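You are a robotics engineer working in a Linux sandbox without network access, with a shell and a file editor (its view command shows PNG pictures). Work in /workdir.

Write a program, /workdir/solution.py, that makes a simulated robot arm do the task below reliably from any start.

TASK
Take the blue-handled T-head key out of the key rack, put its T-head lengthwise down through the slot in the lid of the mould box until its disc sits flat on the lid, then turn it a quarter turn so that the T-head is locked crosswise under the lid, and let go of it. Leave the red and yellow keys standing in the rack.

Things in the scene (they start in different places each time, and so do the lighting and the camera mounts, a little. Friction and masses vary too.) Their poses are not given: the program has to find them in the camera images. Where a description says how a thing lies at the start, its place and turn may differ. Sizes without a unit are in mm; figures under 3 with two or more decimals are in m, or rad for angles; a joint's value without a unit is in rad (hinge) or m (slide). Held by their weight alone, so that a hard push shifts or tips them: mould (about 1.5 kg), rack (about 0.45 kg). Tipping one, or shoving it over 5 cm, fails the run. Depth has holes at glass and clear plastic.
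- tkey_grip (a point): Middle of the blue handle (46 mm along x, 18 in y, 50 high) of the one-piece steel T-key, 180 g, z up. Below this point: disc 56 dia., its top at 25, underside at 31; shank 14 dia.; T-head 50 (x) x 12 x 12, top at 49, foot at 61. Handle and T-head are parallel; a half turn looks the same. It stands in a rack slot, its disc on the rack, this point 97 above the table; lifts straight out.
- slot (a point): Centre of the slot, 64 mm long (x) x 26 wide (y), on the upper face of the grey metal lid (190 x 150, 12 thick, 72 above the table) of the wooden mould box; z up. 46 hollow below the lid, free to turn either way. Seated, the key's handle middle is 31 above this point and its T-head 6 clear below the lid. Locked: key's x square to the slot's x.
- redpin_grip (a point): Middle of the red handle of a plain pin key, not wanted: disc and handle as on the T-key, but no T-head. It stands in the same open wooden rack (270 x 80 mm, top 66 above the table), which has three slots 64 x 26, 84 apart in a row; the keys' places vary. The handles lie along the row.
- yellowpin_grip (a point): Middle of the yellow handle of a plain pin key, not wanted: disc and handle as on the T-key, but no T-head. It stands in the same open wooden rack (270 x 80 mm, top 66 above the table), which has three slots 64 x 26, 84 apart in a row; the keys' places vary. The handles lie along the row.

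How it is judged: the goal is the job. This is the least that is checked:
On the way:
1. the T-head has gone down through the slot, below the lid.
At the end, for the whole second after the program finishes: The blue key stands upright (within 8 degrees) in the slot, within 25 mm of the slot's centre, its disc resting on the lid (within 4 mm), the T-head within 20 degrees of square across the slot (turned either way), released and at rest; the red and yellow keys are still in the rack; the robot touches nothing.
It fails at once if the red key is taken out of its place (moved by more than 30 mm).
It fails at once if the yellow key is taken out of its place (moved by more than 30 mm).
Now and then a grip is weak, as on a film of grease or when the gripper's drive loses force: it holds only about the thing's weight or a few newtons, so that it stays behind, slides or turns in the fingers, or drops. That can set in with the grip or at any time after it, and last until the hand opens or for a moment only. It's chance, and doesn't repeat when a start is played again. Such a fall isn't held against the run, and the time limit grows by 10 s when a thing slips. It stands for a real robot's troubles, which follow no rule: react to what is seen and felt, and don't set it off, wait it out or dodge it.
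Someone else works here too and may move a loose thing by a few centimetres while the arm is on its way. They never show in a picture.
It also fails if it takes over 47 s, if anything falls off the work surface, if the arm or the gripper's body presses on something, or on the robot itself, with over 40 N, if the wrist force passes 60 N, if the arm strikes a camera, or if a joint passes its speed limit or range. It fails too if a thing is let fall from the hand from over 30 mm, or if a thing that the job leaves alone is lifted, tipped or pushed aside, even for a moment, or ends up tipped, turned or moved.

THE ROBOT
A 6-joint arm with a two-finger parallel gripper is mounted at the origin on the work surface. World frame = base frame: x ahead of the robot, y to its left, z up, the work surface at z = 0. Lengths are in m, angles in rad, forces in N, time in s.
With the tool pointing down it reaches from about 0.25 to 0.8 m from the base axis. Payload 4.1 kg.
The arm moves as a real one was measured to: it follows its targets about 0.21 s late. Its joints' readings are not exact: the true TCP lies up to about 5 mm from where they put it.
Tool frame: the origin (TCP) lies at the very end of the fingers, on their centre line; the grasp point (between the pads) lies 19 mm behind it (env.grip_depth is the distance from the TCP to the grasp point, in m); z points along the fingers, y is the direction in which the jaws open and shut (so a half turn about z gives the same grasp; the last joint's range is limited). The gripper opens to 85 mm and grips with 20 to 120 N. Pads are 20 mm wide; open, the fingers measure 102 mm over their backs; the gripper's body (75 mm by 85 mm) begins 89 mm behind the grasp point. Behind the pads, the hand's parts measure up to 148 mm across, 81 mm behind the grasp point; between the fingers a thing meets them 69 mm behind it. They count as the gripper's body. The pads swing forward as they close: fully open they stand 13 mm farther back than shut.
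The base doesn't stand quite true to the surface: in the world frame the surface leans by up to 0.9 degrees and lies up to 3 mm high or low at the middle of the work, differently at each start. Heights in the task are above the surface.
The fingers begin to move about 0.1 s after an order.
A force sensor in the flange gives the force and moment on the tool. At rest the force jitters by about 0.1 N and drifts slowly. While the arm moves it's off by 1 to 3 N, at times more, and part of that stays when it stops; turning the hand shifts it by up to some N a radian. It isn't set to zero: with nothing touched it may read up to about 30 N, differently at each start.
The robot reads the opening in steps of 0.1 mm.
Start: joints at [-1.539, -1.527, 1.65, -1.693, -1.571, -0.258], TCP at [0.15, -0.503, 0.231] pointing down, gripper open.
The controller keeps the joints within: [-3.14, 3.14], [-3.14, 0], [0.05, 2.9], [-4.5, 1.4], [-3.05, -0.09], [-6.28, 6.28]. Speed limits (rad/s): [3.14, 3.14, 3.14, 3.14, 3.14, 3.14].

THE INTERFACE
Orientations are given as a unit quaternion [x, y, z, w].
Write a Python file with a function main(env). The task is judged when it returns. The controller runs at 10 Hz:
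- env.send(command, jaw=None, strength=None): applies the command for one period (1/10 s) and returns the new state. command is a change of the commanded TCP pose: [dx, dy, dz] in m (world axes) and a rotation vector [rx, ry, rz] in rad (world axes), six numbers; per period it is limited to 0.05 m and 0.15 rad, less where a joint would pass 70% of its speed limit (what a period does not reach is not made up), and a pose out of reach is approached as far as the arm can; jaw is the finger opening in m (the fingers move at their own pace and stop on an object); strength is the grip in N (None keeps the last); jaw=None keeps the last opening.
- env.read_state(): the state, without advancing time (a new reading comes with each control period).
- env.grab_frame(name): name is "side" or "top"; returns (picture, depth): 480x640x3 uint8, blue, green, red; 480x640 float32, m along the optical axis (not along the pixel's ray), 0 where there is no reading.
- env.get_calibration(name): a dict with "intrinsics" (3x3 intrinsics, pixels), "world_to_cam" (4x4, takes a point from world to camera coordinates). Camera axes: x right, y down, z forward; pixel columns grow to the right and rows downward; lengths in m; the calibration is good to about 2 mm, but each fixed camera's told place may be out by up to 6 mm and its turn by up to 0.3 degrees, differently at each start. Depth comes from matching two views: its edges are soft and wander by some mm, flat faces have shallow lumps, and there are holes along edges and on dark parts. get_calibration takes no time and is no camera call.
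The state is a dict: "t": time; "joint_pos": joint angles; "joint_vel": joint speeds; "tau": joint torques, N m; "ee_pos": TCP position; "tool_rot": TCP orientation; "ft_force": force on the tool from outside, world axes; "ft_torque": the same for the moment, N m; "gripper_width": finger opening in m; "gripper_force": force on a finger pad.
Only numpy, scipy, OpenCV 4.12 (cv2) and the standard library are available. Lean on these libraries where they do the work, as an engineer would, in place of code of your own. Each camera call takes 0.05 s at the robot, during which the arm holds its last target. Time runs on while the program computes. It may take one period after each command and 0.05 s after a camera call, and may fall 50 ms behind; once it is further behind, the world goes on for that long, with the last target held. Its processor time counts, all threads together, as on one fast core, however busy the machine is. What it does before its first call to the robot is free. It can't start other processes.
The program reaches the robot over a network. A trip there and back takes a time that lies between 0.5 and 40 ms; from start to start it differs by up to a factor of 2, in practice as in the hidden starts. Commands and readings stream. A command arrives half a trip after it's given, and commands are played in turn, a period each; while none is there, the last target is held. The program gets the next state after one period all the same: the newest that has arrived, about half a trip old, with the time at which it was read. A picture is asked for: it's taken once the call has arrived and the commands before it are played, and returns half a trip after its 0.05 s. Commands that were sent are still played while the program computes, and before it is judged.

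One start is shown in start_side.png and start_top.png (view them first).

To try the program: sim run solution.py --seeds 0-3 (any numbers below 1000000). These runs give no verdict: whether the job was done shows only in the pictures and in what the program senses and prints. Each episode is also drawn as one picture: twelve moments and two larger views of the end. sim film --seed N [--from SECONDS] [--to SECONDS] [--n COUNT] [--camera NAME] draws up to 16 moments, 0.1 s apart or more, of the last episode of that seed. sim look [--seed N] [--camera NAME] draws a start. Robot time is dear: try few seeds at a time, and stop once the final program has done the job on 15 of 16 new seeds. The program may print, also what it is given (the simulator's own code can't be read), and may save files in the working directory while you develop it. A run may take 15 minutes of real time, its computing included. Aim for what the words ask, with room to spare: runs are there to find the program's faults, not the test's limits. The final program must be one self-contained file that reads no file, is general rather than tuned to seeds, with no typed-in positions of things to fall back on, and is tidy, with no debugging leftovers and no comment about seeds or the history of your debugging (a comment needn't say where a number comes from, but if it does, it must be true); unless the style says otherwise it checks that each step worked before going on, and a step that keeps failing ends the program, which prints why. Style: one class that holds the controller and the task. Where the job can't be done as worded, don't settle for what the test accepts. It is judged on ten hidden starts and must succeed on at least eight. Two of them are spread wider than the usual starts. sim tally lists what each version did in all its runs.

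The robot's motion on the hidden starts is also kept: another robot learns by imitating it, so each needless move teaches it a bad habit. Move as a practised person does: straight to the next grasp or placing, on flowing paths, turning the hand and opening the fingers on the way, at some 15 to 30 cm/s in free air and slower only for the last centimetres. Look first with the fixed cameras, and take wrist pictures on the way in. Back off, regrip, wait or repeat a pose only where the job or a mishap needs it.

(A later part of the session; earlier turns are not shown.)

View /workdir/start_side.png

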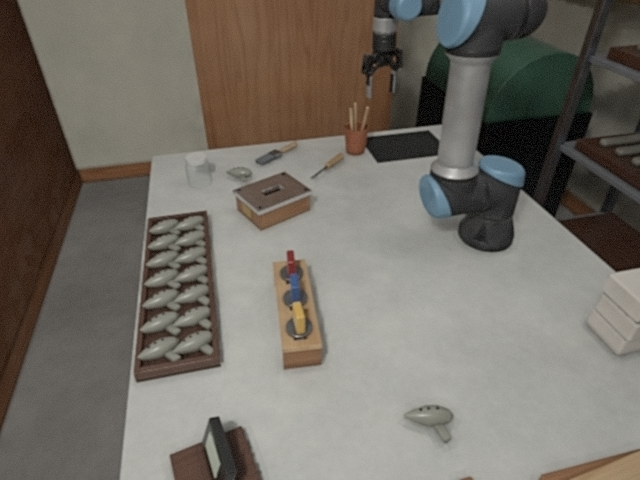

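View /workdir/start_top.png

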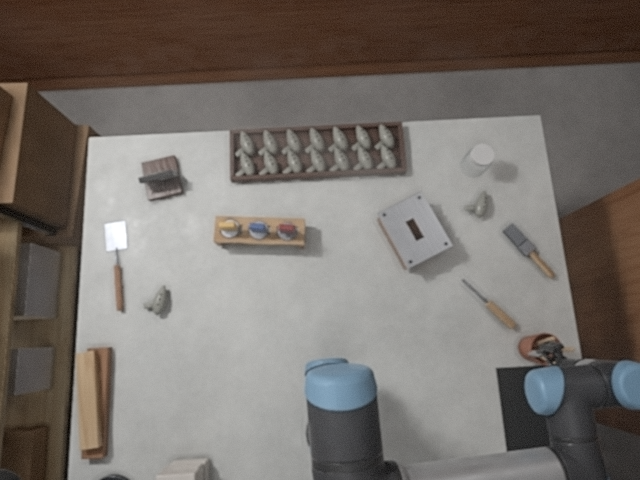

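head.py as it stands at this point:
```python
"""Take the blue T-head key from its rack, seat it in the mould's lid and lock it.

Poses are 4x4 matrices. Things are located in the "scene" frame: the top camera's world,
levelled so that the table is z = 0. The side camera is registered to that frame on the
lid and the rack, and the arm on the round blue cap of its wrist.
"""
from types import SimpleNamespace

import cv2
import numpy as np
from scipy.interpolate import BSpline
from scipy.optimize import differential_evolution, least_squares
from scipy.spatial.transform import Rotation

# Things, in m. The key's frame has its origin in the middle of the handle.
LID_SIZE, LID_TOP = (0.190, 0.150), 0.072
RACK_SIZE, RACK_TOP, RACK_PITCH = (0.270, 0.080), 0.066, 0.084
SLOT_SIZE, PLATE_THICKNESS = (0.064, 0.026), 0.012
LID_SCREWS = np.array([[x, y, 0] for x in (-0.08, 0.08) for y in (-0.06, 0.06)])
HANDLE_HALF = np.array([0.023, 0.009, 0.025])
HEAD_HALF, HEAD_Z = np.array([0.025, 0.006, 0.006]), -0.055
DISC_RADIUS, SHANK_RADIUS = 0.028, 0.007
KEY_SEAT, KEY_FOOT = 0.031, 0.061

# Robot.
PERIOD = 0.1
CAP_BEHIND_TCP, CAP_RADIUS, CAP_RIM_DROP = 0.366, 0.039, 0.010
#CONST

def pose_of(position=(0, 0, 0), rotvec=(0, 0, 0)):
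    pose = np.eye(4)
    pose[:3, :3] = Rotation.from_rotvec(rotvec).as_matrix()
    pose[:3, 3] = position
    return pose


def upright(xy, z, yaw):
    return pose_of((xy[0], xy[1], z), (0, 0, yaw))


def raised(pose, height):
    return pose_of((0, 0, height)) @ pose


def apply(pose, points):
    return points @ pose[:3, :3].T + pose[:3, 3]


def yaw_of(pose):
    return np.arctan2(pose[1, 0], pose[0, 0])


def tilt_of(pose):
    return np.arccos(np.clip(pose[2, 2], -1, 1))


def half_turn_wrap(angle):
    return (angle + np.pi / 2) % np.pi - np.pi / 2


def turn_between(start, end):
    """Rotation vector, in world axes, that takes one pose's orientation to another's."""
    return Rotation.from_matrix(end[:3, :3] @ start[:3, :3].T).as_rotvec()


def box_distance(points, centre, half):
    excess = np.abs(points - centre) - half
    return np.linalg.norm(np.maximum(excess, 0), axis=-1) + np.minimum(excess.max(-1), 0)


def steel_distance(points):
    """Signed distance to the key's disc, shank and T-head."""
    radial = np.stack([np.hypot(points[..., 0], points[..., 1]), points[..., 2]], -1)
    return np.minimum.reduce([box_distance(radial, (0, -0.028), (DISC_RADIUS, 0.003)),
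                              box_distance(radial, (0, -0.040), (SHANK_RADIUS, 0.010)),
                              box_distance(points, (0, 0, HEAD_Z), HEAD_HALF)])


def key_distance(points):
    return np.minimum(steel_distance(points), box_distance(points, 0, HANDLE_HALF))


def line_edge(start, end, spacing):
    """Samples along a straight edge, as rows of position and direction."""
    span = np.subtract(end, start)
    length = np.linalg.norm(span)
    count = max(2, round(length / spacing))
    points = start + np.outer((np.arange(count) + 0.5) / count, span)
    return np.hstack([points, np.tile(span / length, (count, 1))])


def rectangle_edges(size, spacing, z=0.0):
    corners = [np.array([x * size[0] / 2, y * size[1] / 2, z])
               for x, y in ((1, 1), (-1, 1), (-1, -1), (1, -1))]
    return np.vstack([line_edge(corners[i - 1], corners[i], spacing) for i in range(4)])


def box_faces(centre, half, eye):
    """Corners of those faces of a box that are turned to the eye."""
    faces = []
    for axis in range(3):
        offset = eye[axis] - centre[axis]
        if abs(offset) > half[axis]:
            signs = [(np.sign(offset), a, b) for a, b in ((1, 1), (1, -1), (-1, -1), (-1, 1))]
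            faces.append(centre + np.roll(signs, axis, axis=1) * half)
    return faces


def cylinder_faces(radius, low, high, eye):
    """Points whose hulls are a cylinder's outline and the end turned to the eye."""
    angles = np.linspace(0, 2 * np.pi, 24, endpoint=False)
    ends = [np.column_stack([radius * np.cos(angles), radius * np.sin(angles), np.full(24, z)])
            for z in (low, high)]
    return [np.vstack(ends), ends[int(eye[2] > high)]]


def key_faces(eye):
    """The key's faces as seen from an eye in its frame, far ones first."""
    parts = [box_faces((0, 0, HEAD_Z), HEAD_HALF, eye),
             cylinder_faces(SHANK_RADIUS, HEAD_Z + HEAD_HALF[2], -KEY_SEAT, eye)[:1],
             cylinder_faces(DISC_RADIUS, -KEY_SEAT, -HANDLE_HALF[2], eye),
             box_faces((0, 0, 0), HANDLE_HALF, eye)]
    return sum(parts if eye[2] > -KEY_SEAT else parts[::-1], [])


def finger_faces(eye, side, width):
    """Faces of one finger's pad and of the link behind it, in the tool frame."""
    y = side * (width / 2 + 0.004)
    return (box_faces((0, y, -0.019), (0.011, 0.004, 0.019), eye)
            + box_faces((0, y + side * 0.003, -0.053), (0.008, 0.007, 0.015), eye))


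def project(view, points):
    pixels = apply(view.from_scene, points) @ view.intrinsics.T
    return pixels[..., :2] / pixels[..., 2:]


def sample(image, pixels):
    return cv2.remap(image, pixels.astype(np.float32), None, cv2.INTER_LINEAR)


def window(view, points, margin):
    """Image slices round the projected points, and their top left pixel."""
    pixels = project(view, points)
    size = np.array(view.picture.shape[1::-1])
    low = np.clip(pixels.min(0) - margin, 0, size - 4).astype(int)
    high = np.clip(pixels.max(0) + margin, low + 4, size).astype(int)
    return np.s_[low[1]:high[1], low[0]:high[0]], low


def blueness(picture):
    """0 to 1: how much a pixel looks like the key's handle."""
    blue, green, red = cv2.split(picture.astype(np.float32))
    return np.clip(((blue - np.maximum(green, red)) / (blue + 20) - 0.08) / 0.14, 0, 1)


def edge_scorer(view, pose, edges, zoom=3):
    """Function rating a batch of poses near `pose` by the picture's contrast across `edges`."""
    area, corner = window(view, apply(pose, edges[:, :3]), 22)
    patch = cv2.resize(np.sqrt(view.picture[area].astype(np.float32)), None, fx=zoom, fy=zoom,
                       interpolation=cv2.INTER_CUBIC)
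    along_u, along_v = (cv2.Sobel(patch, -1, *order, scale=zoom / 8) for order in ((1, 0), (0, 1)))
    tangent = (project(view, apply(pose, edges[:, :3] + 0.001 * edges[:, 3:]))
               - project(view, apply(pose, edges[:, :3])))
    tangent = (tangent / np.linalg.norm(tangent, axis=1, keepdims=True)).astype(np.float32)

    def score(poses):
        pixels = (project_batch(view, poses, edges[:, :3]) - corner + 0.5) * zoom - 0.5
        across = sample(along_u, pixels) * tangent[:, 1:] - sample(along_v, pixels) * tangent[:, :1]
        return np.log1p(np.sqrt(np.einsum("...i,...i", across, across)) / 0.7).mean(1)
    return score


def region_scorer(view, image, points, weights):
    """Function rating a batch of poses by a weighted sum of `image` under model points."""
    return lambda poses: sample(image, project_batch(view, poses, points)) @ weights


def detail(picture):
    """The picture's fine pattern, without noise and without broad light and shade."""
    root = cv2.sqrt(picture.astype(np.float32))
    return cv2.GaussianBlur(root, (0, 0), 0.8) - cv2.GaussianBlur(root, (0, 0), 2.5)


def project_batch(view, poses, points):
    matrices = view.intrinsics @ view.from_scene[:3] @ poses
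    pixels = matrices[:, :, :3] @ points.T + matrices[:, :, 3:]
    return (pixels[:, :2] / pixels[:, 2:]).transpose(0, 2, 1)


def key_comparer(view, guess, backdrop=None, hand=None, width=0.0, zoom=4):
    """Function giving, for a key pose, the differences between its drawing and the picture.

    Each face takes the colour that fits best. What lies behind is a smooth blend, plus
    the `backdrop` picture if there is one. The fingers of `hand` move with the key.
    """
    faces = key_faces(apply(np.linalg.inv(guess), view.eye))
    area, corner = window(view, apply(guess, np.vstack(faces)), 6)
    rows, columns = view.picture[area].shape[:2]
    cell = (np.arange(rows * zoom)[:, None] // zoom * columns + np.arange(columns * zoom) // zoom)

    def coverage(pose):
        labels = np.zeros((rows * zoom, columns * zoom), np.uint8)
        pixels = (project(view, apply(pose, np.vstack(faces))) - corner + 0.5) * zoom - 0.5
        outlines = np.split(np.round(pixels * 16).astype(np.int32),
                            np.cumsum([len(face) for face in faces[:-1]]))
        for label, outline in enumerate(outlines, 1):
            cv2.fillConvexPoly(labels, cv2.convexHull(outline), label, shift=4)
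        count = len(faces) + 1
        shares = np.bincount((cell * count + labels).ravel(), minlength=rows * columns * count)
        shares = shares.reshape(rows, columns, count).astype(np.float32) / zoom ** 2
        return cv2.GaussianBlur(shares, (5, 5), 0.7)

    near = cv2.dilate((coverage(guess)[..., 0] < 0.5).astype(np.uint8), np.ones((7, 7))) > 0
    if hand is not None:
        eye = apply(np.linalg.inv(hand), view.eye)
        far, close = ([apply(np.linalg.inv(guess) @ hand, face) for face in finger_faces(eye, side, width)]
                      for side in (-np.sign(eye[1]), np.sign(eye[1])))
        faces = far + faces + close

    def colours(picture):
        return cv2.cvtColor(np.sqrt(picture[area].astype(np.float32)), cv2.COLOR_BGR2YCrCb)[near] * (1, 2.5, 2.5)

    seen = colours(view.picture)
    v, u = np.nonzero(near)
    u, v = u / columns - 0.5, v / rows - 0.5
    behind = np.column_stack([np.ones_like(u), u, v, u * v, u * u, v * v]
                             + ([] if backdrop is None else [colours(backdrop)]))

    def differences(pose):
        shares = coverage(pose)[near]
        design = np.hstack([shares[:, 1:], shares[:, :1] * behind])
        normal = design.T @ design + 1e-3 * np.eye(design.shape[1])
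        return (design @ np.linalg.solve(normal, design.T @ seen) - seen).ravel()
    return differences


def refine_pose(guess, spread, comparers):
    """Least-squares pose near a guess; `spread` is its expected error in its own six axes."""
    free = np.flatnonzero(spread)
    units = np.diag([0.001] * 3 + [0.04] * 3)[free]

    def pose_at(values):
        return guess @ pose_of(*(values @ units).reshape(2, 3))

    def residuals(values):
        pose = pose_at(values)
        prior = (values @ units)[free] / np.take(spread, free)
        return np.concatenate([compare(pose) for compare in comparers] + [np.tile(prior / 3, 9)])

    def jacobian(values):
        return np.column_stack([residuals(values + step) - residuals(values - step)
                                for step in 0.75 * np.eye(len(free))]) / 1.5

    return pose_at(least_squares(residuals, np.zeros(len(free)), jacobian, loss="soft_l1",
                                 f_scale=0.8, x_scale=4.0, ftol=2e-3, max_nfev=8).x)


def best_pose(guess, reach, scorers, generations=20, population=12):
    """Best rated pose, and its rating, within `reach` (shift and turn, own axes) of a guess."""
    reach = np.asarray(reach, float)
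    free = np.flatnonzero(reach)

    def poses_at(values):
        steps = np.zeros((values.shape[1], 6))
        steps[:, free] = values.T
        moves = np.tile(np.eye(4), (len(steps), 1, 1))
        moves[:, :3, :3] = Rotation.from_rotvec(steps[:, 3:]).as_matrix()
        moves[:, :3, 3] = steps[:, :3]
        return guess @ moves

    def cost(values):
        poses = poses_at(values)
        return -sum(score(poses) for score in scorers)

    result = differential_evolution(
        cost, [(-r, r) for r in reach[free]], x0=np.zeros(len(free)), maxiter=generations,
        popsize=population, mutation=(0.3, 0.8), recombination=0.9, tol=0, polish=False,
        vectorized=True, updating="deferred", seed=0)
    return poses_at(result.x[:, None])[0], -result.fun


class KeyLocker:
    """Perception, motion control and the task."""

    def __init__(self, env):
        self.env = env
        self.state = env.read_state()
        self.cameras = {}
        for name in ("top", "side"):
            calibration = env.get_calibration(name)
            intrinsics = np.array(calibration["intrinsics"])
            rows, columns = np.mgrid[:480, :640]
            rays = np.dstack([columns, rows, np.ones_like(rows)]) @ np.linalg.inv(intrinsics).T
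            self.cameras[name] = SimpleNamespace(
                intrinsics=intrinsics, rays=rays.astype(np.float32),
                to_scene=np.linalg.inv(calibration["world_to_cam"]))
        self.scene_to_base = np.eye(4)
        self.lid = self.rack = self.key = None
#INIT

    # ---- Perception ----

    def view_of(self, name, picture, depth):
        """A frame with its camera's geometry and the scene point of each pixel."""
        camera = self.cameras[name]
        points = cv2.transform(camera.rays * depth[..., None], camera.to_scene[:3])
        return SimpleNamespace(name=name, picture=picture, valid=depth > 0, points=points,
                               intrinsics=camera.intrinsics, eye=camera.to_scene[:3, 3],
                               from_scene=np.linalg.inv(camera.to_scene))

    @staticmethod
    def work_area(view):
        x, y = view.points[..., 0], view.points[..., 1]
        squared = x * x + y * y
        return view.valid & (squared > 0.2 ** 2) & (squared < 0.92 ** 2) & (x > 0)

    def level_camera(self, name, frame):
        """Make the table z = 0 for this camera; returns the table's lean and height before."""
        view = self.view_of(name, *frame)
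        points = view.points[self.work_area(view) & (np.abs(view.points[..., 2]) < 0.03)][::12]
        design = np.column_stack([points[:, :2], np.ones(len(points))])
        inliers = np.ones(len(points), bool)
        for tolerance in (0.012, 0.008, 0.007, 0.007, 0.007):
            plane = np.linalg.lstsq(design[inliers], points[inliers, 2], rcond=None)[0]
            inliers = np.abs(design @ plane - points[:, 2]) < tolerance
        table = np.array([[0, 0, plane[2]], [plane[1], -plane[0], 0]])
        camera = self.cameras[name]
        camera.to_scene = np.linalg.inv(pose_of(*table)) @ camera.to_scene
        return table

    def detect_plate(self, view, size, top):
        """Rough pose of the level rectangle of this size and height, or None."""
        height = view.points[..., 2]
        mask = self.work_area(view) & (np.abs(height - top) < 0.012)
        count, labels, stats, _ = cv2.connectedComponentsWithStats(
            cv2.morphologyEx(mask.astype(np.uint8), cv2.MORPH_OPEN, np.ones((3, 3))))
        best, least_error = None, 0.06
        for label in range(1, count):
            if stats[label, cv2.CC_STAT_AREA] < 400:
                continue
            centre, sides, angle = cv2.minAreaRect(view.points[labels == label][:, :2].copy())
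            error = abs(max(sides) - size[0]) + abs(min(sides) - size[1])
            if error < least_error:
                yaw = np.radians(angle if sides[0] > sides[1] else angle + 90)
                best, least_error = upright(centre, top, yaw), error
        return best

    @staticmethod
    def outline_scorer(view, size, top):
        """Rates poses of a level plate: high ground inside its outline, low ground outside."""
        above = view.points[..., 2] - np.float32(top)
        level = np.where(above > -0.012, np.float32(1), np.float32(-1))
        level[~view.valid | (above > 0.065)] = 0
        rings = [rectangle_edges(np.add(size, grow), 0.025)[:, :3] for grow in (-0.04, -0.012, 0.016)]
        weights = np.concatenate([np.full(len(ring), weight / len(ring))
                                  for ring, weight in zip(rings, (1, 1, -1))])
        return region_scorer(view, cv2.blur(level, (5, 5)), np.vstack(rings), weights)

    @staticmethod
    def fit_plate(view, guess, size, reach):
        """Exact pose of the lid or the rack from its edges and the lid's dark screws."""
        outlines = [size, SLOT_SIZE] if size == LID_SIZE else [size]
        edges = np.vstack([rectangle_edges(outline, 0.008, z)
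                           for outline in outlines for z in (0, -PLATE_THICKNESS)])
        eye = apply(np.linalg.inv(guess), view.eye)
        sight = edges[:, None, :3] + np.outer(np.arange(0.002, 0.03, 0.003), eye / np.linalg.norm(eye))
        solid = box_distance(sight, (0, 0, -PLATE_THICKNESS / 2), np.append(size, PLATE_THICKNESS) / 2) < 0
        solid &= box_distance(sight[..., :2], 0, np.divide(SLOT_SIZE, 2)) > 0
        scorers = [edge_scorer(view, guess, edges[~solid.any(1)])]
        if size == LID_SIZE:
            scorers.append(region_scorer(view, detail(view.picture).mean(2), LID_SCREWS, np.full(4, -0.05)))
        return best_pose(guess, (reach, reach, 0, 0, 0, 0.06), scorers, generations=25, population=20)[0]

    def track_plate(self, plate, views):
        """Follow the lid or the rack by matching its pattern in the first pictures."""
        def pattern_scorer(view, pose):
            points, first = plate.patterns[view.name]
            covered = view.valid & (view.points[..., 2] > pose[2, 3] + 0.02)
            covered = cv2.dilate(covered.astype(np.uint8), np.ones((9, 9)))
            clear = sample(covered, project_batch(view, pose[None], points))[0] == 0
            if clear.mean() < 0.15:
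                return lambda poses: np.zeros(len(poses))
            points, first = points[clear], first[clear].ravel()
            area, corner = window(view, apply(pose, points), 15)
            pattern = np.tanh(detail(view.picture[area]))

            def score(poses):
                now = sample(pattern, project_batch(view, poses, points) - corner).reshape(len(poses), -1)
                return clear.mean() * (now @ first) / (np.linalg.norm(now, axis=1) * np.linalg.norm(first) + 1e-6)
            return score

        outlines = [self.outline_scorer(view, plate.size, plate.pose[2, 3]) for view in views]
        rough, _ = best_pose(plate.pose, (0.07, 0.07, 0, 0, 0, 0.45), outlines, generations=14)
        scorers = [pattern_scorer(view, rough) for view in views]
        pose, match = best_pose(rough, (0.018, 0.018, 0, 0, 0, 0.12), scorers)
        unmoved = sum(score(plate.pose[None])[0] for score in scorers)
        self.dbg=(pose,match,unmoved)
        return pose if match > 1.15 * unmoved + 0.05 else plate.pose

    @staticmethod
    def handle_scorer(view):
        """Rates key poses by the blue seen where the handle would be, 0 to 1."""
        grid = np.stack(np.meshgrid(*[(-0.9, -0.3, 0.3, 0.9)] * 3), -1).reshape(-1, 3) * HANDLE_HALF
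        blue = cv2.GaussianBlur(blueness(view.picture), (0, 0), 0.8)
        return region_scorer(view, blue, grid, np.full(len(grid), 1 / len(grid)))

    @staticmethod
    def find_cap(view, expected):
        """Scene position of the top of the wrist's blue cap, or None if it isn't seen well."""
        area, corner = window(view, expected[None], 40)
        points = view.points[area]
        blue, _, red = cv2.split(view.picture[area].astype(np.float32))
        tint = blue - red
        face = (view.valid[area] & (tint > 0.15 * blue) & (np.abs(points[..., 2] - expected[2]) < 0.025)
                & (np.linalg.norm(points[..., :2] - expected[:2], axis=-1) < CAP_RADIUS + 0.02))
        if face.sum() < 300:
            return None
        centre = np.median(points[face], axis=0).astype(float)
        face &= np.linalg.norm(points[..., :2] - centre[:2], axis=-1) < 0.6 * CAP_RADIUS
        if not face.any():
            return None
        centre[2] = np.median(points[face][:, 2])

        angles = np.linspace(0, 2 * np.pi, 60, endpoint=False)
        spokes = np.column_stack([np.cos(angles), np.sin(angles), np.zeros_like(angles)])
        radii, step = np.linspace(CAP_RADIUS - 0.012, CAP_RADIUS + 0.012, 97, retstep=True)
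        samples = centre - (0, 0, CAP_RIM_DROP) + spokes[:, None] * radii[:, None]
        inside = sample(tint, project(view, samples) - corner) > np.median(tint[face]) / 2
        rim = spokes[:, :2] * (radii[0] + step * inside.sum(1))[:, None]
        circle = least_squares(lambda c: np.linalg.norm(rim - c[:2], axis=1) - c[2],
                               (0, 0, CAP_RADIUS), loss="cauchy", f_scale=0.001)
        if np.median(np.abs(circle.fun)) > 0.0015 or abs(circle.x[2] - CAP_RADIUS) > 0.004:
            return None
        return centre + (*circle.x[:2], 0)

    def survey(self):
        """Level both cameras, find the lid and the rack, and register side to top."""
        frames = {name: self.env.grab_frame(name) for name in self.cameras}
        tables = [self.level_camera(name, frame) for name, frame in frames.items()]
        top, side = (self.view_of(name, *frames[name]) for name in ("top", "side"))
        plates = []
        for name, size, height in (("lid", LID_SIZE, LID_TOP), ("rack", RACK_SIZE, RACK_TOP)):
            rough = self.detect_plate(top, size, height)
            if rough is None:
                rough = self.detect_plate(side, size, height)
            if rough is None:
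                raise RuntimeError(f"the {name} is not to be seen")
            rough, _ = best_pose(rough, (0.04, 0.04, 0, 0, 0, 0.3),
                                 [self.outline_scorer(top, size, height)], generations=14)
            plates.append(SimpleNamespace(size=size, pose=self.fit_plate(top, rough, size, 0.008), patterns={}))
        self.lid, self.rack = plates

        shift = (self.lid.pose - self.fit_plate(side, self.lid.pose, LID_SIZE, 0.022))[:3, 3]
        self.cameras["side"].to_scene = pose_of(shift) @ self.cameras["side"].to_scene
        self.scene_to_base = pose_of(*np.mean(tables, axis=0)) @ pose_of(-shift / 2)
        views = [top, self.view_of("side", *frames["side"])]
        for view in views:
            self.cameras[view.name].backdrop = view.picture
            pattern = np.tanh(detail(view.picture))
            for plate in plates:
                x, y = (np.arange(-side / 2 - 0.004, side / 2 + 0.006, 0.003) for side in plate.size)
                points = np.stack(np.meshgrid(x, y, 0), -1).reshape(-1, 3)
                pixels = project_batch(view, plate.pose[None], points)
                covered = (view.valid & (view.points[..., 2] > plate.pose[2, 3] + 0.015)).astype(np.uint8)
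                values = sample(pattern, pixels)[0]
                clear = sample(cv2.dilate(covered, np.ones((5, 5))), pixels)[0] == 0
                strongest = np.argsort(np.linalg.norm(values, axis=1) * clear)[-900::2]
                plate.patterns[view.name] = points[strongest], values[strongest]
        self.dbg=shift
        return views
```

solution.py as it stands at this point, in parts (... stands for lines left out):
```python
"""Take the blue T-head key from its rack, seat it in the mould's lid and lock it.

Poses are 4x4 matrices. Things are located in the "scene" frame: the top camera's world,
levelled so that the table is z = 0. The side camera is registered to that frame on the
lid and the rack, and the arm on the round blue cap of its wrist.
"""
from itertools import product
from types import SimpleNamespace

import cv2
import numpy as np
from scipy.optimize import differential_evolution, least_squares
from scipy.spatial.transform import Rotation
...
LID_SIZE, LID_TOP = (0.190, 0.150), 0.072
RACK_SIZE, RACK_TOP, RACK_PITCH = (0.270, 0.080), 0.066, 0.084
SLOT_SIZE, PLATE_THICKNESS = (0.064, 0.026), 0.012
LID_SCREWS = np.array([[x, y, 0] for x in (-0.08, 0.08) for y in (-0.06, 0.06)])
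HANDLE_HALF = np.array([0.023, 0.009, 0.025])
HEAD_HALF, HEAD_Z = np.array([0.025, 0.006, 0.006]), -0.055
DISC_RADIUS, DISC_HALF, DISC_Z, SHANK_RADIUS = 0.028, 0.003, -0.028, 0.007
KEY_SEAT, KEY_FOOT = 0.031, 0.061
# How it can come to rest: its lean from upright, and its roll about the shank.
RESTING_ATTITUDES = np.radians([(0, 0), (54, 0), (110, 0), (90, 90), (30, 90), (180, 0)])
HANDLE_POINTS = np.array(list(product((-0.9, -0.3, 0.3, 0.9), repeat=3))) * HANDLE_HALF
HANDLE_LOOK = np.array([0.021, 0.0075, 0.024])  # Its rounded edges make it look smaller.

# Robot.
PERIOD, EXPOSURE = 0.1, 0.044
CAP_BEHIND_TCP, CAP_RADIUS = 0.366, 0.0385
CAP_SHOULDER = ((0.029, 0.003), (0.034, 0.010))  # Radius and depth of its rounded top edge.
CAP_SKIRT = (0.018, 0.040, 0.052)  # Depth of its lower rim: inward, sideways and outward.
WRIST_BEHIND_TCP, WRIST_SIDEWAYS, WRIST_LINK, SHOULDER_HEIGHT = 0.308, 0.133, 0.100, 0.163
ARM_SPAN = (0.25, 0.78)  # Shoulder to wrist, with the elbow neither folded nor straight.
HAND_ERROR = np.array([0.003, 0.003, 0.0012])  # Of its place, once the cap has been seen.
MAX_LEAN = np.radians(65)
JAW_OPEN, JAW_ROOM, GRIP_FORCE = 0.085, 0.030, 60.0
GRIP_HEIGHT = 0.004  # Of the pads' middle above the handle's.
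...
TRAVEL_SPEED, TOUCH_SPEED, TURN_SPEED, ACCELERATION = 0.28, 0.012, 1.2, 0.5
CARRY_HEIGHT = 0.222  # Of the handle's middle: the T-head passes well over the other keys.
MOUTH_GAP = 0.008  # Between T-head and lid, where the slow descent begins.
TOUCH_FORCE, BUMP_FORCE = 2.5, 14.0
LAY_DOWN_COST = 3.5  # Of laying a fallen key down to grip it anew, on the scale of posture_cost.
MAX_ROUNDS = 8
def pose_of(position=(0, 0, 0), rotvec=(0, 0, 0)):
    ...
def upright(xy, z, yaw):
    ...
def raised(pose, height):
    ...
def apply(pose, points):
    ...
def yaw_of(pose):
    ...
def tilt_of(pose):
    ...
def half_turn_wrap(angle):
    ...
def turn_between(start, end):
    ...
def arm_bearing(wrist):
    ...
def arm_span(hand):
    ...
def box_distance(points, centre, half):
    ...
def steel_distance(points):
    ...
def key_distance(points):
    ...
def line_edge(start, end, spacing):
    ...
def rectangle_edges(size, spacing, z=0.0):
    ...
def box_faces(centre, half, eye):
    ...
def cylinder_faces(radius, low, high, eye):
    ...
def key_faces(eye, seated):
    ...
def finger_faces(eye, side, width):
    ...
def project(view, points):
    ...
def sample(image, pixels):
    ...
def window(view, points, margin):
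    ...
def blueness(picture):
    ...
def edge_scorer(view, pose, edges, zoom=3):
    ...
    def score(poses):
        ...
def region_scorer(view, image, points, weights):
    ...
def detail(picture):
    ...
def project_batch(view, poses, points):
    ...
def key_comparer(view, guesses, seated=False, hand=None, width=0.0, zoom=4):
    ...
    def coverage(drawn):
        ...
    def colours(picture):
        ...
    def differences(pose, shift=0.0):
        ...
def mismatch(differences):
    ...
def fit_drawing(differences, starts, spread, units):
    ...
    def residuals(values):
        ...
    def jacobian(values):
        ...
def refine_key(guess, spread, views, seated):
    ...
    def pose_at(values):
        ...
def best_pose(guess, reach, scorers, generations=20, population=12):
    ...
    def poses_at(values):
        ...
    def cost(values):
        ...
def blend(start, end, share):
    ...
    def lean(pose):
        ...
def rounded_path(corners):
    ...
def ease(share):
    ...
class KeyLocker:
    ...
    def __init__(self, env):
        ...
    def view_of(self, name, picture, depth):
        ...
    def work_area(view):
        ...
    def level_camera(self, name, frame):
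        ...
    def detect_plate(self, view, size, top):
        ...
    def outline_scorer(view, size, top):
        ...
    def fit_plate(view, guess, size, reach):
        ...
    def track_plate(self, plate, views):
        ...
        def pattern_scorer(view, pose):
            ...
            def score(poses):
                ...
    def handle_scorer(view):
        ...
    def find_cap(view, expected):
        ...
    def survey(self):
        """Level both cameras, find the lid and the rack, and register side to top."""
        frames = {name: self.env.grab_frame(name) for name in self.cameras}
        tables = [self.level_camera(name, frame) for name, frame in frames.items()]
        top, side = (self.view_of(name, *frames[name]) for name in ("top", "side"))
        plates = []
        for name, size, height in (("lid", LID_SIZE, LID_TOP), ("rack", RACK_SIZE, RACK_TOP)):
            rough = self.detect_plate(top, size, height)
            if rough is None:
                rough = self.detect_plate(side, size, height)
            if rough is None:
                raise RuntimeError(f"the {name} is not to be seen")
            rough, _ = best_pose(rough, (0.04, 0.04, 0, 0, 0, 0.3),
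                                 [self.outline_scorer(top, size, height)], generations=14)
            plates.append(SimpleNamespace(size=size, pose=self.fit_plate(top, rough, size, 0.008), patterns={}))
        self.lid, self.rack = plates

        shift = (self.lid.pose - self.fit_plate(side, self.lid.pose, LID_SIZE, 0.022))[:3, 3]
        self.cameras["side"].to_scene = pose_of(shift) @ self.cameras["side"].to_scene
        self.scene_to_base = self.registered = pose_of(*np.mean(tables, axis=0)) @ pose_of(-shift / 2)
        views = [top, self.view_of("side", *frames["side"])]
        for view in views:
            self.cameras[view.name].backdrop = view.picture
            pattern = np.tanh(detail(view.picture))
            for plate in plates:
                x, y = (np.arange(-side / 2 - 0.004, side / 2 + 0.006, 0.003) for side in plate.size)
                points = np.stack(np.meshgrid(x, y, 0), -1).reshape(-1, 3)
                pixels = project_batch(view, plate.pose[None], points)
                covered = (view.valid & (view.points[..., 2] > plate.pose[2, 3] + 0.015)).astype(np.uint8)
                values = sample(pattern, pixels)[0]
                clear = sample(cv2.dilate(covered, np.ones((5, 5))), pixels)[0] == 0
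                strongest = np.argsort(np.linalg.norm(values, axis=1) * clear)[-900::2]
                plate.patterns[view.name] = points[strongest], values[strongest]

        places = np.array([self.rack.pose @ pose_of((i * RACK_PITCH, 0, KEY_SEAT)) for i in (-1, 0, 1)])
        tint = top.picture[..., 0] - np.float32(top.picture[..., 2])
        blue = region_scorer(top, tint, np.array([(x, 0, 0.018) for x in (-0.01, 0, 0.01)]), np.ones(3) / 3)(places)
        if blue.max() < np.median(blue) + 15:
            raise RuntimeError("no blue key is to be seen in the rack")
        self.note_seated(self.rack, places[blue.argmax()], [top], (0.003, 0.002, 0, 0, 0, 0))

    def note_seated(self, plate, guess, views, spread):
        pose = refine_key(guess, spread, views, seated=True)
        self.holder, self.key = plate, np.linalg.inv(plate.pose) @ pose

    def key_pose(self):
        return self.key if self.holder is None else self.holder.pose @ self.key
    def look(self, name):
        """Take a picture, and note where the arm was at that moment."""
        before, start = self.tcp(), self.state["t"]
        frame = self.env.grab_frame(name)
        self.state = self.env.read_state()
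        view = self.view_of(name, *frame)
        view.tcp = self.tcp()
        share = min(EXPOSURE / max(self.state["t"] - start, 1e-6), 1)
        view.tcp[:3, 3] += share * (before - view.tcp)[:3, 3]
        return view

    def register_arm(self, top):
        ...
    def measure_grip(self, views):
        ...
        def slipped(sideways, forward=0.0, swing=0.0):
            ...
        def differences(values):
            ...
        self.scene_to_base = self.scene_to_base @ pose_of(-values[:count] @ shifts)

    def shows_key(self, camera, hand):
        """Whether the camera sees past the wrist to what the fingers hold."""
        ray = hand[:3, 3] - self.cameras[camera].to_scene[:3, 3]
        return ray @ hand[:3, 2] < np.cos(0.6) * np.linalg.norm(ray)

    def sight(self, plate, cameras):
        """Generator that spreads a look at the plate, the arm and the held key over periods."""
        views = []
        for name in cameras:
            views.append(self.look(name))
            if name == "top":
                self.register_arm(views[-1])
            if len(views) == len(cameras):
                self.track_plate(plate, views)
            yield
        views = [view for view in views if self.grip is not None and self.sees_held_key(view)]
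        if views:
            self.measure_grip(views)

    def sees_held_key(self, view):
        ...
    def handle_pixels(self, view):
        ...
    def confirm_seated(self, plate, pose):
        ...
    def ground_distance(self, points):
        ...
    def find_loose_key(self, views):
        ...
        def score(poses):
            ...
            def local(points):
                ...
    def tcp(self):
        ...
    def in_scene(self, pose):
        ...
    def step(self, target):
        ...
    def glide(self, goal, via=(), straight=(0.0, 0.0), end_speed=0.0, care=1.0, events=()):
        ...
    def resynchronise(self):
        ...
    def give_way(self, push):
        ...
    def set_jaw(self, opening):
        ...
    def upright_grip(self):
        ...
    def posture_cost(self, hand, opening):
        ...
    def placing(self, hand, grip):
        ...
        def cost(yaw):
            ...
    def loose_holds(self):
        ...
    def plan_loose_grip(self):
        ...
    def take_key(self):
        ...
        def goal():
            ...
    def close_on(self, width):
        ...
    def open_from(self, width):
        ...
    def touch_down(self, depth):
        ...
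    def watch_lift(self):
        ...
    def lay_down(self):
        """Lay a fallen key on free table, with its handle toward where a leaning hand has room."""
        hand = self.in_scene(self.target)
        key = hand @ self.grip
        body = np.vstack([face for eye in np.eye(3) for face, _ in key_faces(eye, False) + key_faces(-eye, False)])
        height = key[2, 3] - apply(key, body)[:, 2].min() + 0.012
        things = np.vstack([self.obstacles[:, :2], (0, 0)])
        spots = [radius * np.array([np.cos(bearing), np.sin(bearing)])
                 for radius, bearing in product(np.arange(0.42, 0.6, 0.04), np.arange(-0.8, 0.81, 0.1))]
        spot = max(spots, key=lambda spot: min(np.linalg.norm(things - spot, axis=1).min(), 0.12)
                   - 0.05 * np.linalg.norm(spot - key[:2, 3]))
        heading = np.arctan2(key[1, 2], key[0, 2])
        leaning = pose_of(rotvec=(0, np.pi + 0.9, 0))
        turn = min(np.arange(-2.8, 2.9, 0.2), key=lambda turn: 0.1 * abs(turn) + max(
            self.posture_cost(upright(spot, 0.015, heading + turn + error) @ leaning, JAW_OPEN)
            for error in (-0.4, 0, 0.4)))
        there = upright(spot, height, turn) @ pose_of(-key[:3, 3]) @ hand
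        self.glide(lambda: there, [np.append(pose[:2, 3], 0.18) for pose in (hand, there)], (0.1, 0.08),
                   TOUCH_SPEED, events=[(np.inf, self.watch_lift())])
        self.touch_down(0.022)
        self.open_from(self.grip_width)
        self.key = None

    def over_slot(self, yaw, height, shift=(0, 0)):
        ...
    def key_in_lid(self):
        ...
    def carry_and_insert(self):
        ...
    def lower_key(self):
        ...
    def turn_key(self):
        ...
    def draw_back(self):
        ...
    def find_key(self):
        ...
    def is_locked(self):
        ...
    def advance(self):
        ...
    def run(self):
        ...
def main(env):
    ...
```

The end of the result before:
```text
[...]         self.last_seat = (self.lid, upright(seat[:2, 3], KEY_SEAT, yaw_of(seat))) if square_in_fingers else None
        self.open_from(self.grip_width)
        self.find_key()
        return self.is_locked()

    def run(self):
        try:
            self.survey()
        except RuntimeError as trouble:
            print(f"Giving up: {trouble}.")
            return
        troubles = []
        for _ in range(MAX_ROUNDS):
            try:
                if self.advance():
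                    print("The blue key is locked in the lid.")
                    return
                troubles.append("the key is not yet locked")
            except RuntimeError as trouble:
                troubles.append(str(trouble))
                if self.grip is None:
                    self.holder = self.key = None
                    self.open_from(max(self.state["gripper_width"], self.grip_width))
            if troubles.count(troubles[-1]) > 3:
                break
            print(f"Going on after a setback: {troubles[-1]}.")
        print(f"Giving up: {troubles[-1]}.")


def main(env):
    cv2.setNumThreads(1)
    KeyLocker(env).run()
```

```bash
cd /workdir; python3 - <<'E'
exec(open('ed.py').read())
rep('''lid and the rack, and the arm on the round blue cap of its wrist.
''','''lid, and the arm on the round blue cap of its wrist. The final aim comes from a picture
that shows the held key and the slot together.
''')
cut("        for view in views:\n            self.cameras[view.name].backdrop","        places = np.array",'''        for view in views:
            self.remember(view)

''')
rep("    def note_seated",'''    def remember(self, view):
        """Keep a first picture, and the most distinct points of the lid and the rack in it."""
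        self.cameras[view.name].backdrop = view.picture
        pattern = np.tanh(detail(view.picture))
        for plate in (self.lid, self.rack):
            x, y = (np.arange(-side / 2 - 0.004, side / 2 + 0.006, 0.003) for side in plate.size)
            points = np.stack(np.meshgrid(x, y, 0), -1).reshape(-1, 3)
            pixels = project_batch(view, plate.pose[None], points)
            covered = (view.valid & (view.points[..., 2] > plate.pose[2, 3] + 0.015)).astype(np.uint8)
            values = sample(pattern, pixels)[0]
            clear = sample(cv2.dilate(covered, np.ones((5, 5))), pixels)[0] == 0
            strongest = np.argsort(np.linalg.norm(values, axis=1) * clear)[-900::2]
            plate.patterns[view.name] = points[strongest], values[strongest]

    def note_seated''')
rep("find the lid and the rack, and register side to top.","find the lid, the rack and the blue key, and register side to top.")
rep("        things = np.vstack([self.obstacles[:, :2], (0, 0)])\n","")
rep("np.linalg.norm(things - spot, axis=1).min(), 0.12)","np.linalg.norm(self.obstacles[:, :2] - spot, axis=1).min(), 0.12)")
rep("PERIOD, EXPOSURE = 0.1, 0.044","PERIOD = 0.1\nPICTURE_AGE = 0.044  # How much older a picture is than the state that comes with it.")
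rep("min(EXPOSURE /","min(PICTURE_AGE /")
rep("    def sight(self, plate, cameras):","    def sight(self, plate, cameras):")
save()
E
rm -f data/r_*; sim run solution.py --seeds 100-107
```

```text
seed 100: ran (18.9 s, 0.17 s of it while the program computed)
  peaks (forces smoothed over 0.04 s; joint_speed as a share of its limit): {'wrist_N': 24.56, 'joint_speed': 0.49}
  printed:
    Going on after a setback: the grip weakened as the key was lifted.
    The blue key is locked in the lid.
seed 101: ran (15.52 s, 0.16 s of it while the program computed)
  peaks (forces smoothed over 0.04 s; joint_speed as a share of its limit): {'wrist_N': 16.5, 'joint_speed': 0.53}
  printed:
    The blue key is locked in the lid.
seed 102: ran (14.33 s, 0.16 s of it while the program computed)
  peaks (forces smoothed over 0.04 s; joint_speed as a share of its limit): {'wrist_N': 21.41, 'joint_speed': 0.53}; upsets: ['mould was moved 26 mm at 6.1 s']
  printed:
    The blue key is locked in the lid.
seed 103: ran (14.02 s, 0.16 s of it while the program computed)
  peaks (forces smoothed over 0.04 s; joint_speed as a share of its limit): {'wrist_N': 9.43, 'joint_speed': 0.43}; upsets: ['mould was moved 18 mm at 5.9 s']
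  printed:
    The blue key is locked in the lid.
seed 104: ran (15.41 s, 0.12 s of it while the program computed)
  peaks (forces smoothed over 0.04 s; joint_speed as a share of its limit): {'wrist_N': 13.33, 'joint_speed': 0.43}
  printed:
    The blue key is locked in the lid.
seed 105: ran (15.64 s, 0.14 s of it while the program computed)
  peaks (forces smoothed over 0.04 s; joint_speed as a share of its limit): {'wrist_N': 19.3, 'joint_speed': 0.43}; upsets: ['mould was moved 29 mm at 7.5 s']
  printed:
    The blue key is locked in the lid.
seed 106: ran (15.41 s, 0.14 s of it while the program computed)
  peaks (forces smoothed over 0.04 s; joint_speed as a share of its limit): {'wrist_N': 10.61, 'joint_speed': 0.43}
  printed:
    The blue key is locked in the lid.
seed 107: ran (14.97 s, 0.1 s of it while the program computed)
  peaks (forces smoothed over 0.04 s; joint_speed as a share of its limit): {'wrist_N': 14.08, 'joint_speed': 0.43}
  printed:
    The blue key is locked in the lid.
seed 100 drawn, picture: /workdir/pics/film_57_100.png
seed 101 drawn, picture: /workdir/pics/film_57_101.png
seed 102 drawn, picture: /workdir/pics/film_57_102.png
seed 103 drawn, picture: /workdir/pics/film_57_103.png
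seed 104 drawn, picture: /workdir/pics/film_57_104.png
seed 105 drawn, picture: /workdir/pics/film_57_105.png
seed 106 drawn, picture: /workdir/pics/film_57_106.png
seed 107 drawn, picture: /workdir/pics/film_57_107.png
8 run
```

```bash
cd /workdir; sim run solution.py --seeds 108-115 | grep -v drawn; python3 - <<'E'
import cv2,glob,numpy as np
T=[]
for s in range(100,116):
    im=cv2.imread(sorted(glob.glob('pics/film_*_%d.png'%s))[-1]);t=cv2.resize(im[800:1060,770:980],None,fx=2.2,fy=2.2,interpolation=cv2.INTER_CUBIC);cv2.putText(t,str(s),(5,25),0,.8,(0,255,255),2);T.append(t)
for n,o in(('a',0),('b',8)): cv2.imwrite(n+'.png',np.vstack([np.hstack(T[o+i:o+i+4]) for i in(0,4)]))
E
```

View /workdir/a.png

View /workdir/b.png

```text
seed 108: ran (15.09 s, 0.19 s of it while the program computed)
  peaks (forces smoothed over 0.04 s; joint_speed as a share of its limit): {'wrist_N': 23.71, 'joint_speed': 0.45}; upsets: ['mould was moved 27 mm at 6.6 s']
  printed:
    The blue key is locked in the lid.
seed 109: ran (14.47 s, 0.21 s of it while the program computed)
  peaks (forces smoothed over 0.04 s; joint_speed as a share of its limit): {'wrist_N': 19.14, 'joint_speed': 0.5}
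  printed:
    The blue key is locked in the lid.
seed 110: ran (15.18 s, 0.2 s of it while the program computed)
  peaks (forces smoothed over 0.04 s; joint_speed as a share of its limit): {'wrist_N': 17.97, 'joint_speed': 0.43}
  printed:
    The blue key is locked in the lid.
seed 111: ran (14.9 s, 0.14 s of it while the program computed)
  peaks (forces smoothed over 0.04 s; joint_speed as a share of its limit): {'wrist_N': 26.32, 'joint_speed': 0.43}
  printed:
    The blue key is locked in the lid.
seed 112: ran (13.88 s, 0.11 s of it while the program computed)
  peaks (forces smoothed over 0.04 s; joint_speed as a share of its limit): {'wrist_N': 22.3, 'joint_speed': 0.46}
  printed:
    The blue key is locked in the lid.
seed 113: ran (25.84 s, 0.14 s of it while the program computed)
  peaks (forces smoothed over 0.04 s; joint_speed as a share of its limit): {'wrist_N': 17.48, 'joint_speed': 0.43}
  printed:
    Going on after a setback: the grip weakened as the key was lifted.
    Going on after a setback: the grip weakened as the key was lifted.
    The blue key is locked in the lid.
seed 114: ran (16.15 s, 0.14 s of it while the program computed)
  peaks (forces smoothed over 0.04 s; joint_speed as a share of its limit): {'wrist_N': 23.37, 'joint_speed': 0.45}
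  printed:
    The blue key is locked in the lid.
seed 115: ran (15.32 s, 0.14 s of it while the program computed)
  peaks (forces smoothed over 0.04 s; joint_speed as a share of its limit): {'wrist_N': 8.78, 'joint_speed': 0.43}
  printed:
    The blue key is locked in the lid.
8 run
```

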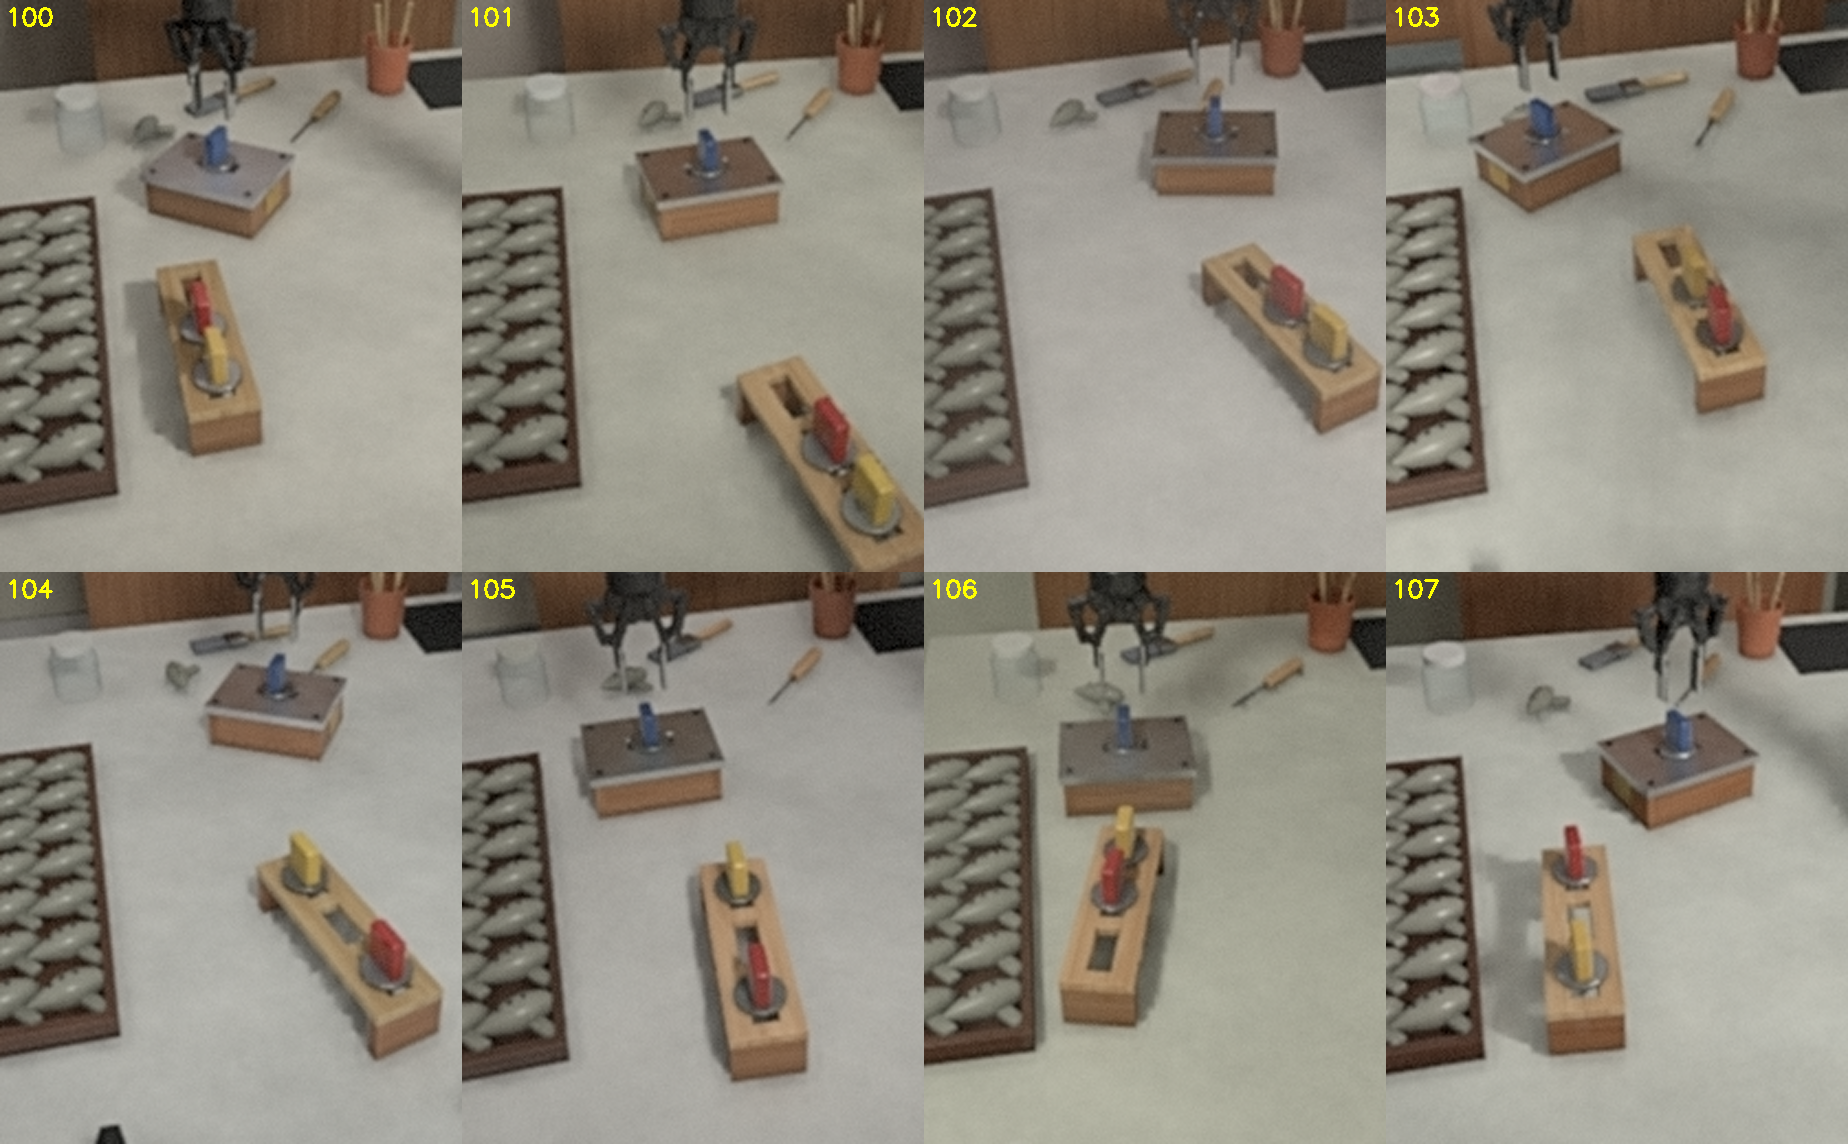

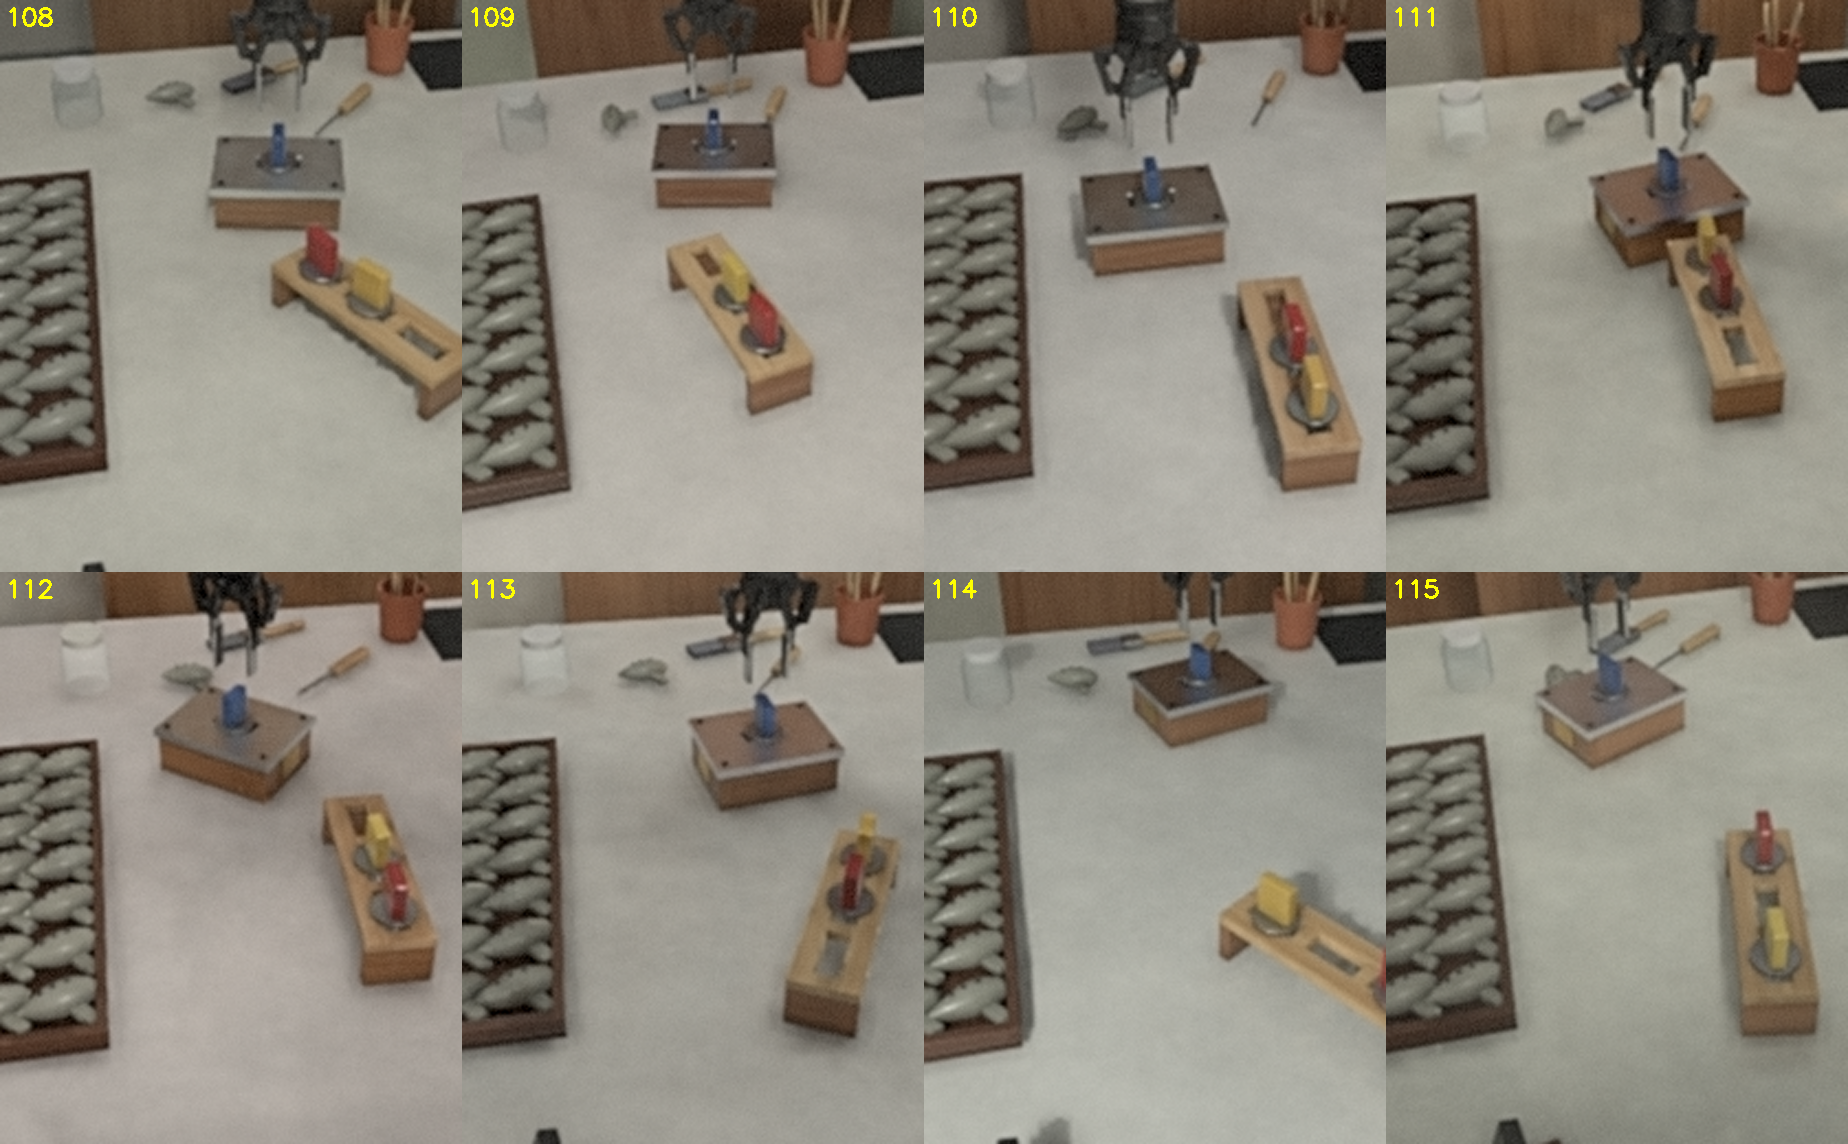

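```bash
cd /workdir; grep -nE "dbg|DBG|pickle|open\(|seed" solution.py; python3 - <<'E'
exec(open('rl.py').read())
for f in sorted(glob.glob('data/drop/*')):
    d,k=load(f);F=d['frames'];i=next(i for i,x in enumerate(F) if i>4 and x[0]=='top' and x[5] is None)
    vs=[view(k,i),view(k,i+1)];k.track_plate(k.lid,vs);k.key=k.find_loose_key(vs);k.holder=None;g,w=k.plan_loose_grip()
    k.grip=g;k.target=k.scene_to_base@k.key@np.linalg.inv(g);k.glide=lambda goal,*a,**b:print(f,w,goal()[:3,3]*1e3);k.touch_down=k.open_from=lambda *a:0;k.lay_down()
E
sim tally | tail -20
```

```text
339:        vectorized=True, updating="deferred", seed=0)
data/drop/r_0.00211.pkl 0.046 [581.6   3.6  20.4]
data/drop/r_0.01675.pkl 0.018 [497.1  41.   28.8]
data/drop/r_0.01811.pkl 0.046 [575.4  -8.1  31.4]
data/drop/r_0.02468.pkl 0.046 [580.4 -61.3  39. ]
data/drop/r_0.02598.pkl 0.006 [ 449.8 -347.    55.1]
version 1, cap.py: 8 runs, on seeds 0-7; peak wrist force 0 N, highest fall 0 mm, largest shift of a thing to be left alone 0 mm
version 2, probe.py: 3 runs, on seeds 0-2; peak wrist force 47 N, highest fall 0 mm, largest shift of a thing to be left alone 3 mm
version 3, dev.py: 4 runs, on seeds 0-3; peak wrist force 42 N, highest fall 1 mm, largest shift of a thing to be left alone 0 mm
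version 4, dev.py: 8 runs, on seeds 0-7; peak wrist force 25 N, highest fall 0 mm, largest shift of a thing to be left alone 1 mm
version 5, dev.py: 6 runs, on seeds 8-13; peak wrist force 31 N, highest fall 0 mm, largest shift of a thing to be left alone 0 mm
version 6, dev.py: 6 runs, on seeds 14-19; peak wrist force 49 N, highest fall 135 mm, largest shift of a thing to be left alone 8 mm
version 7, dev.py: 8 runs, on seeds 14-21; peak wrist force 32 N, highest fall 122 mm, largest shift of a thing to be left alone 2 mm
version 8, dev.py: 6 runs, on seeds 14-15,17,21-23; peak wrist force 49 N, highest fall 134 mm, largest shift of a thing to be left alone 2 mm
version 9, solution.py as it stands: 16 runs, on seeds 100-115; peak wrist force 26 N, highest fall 0 mm, largest shift of a thing to be left alone 0 mm
```

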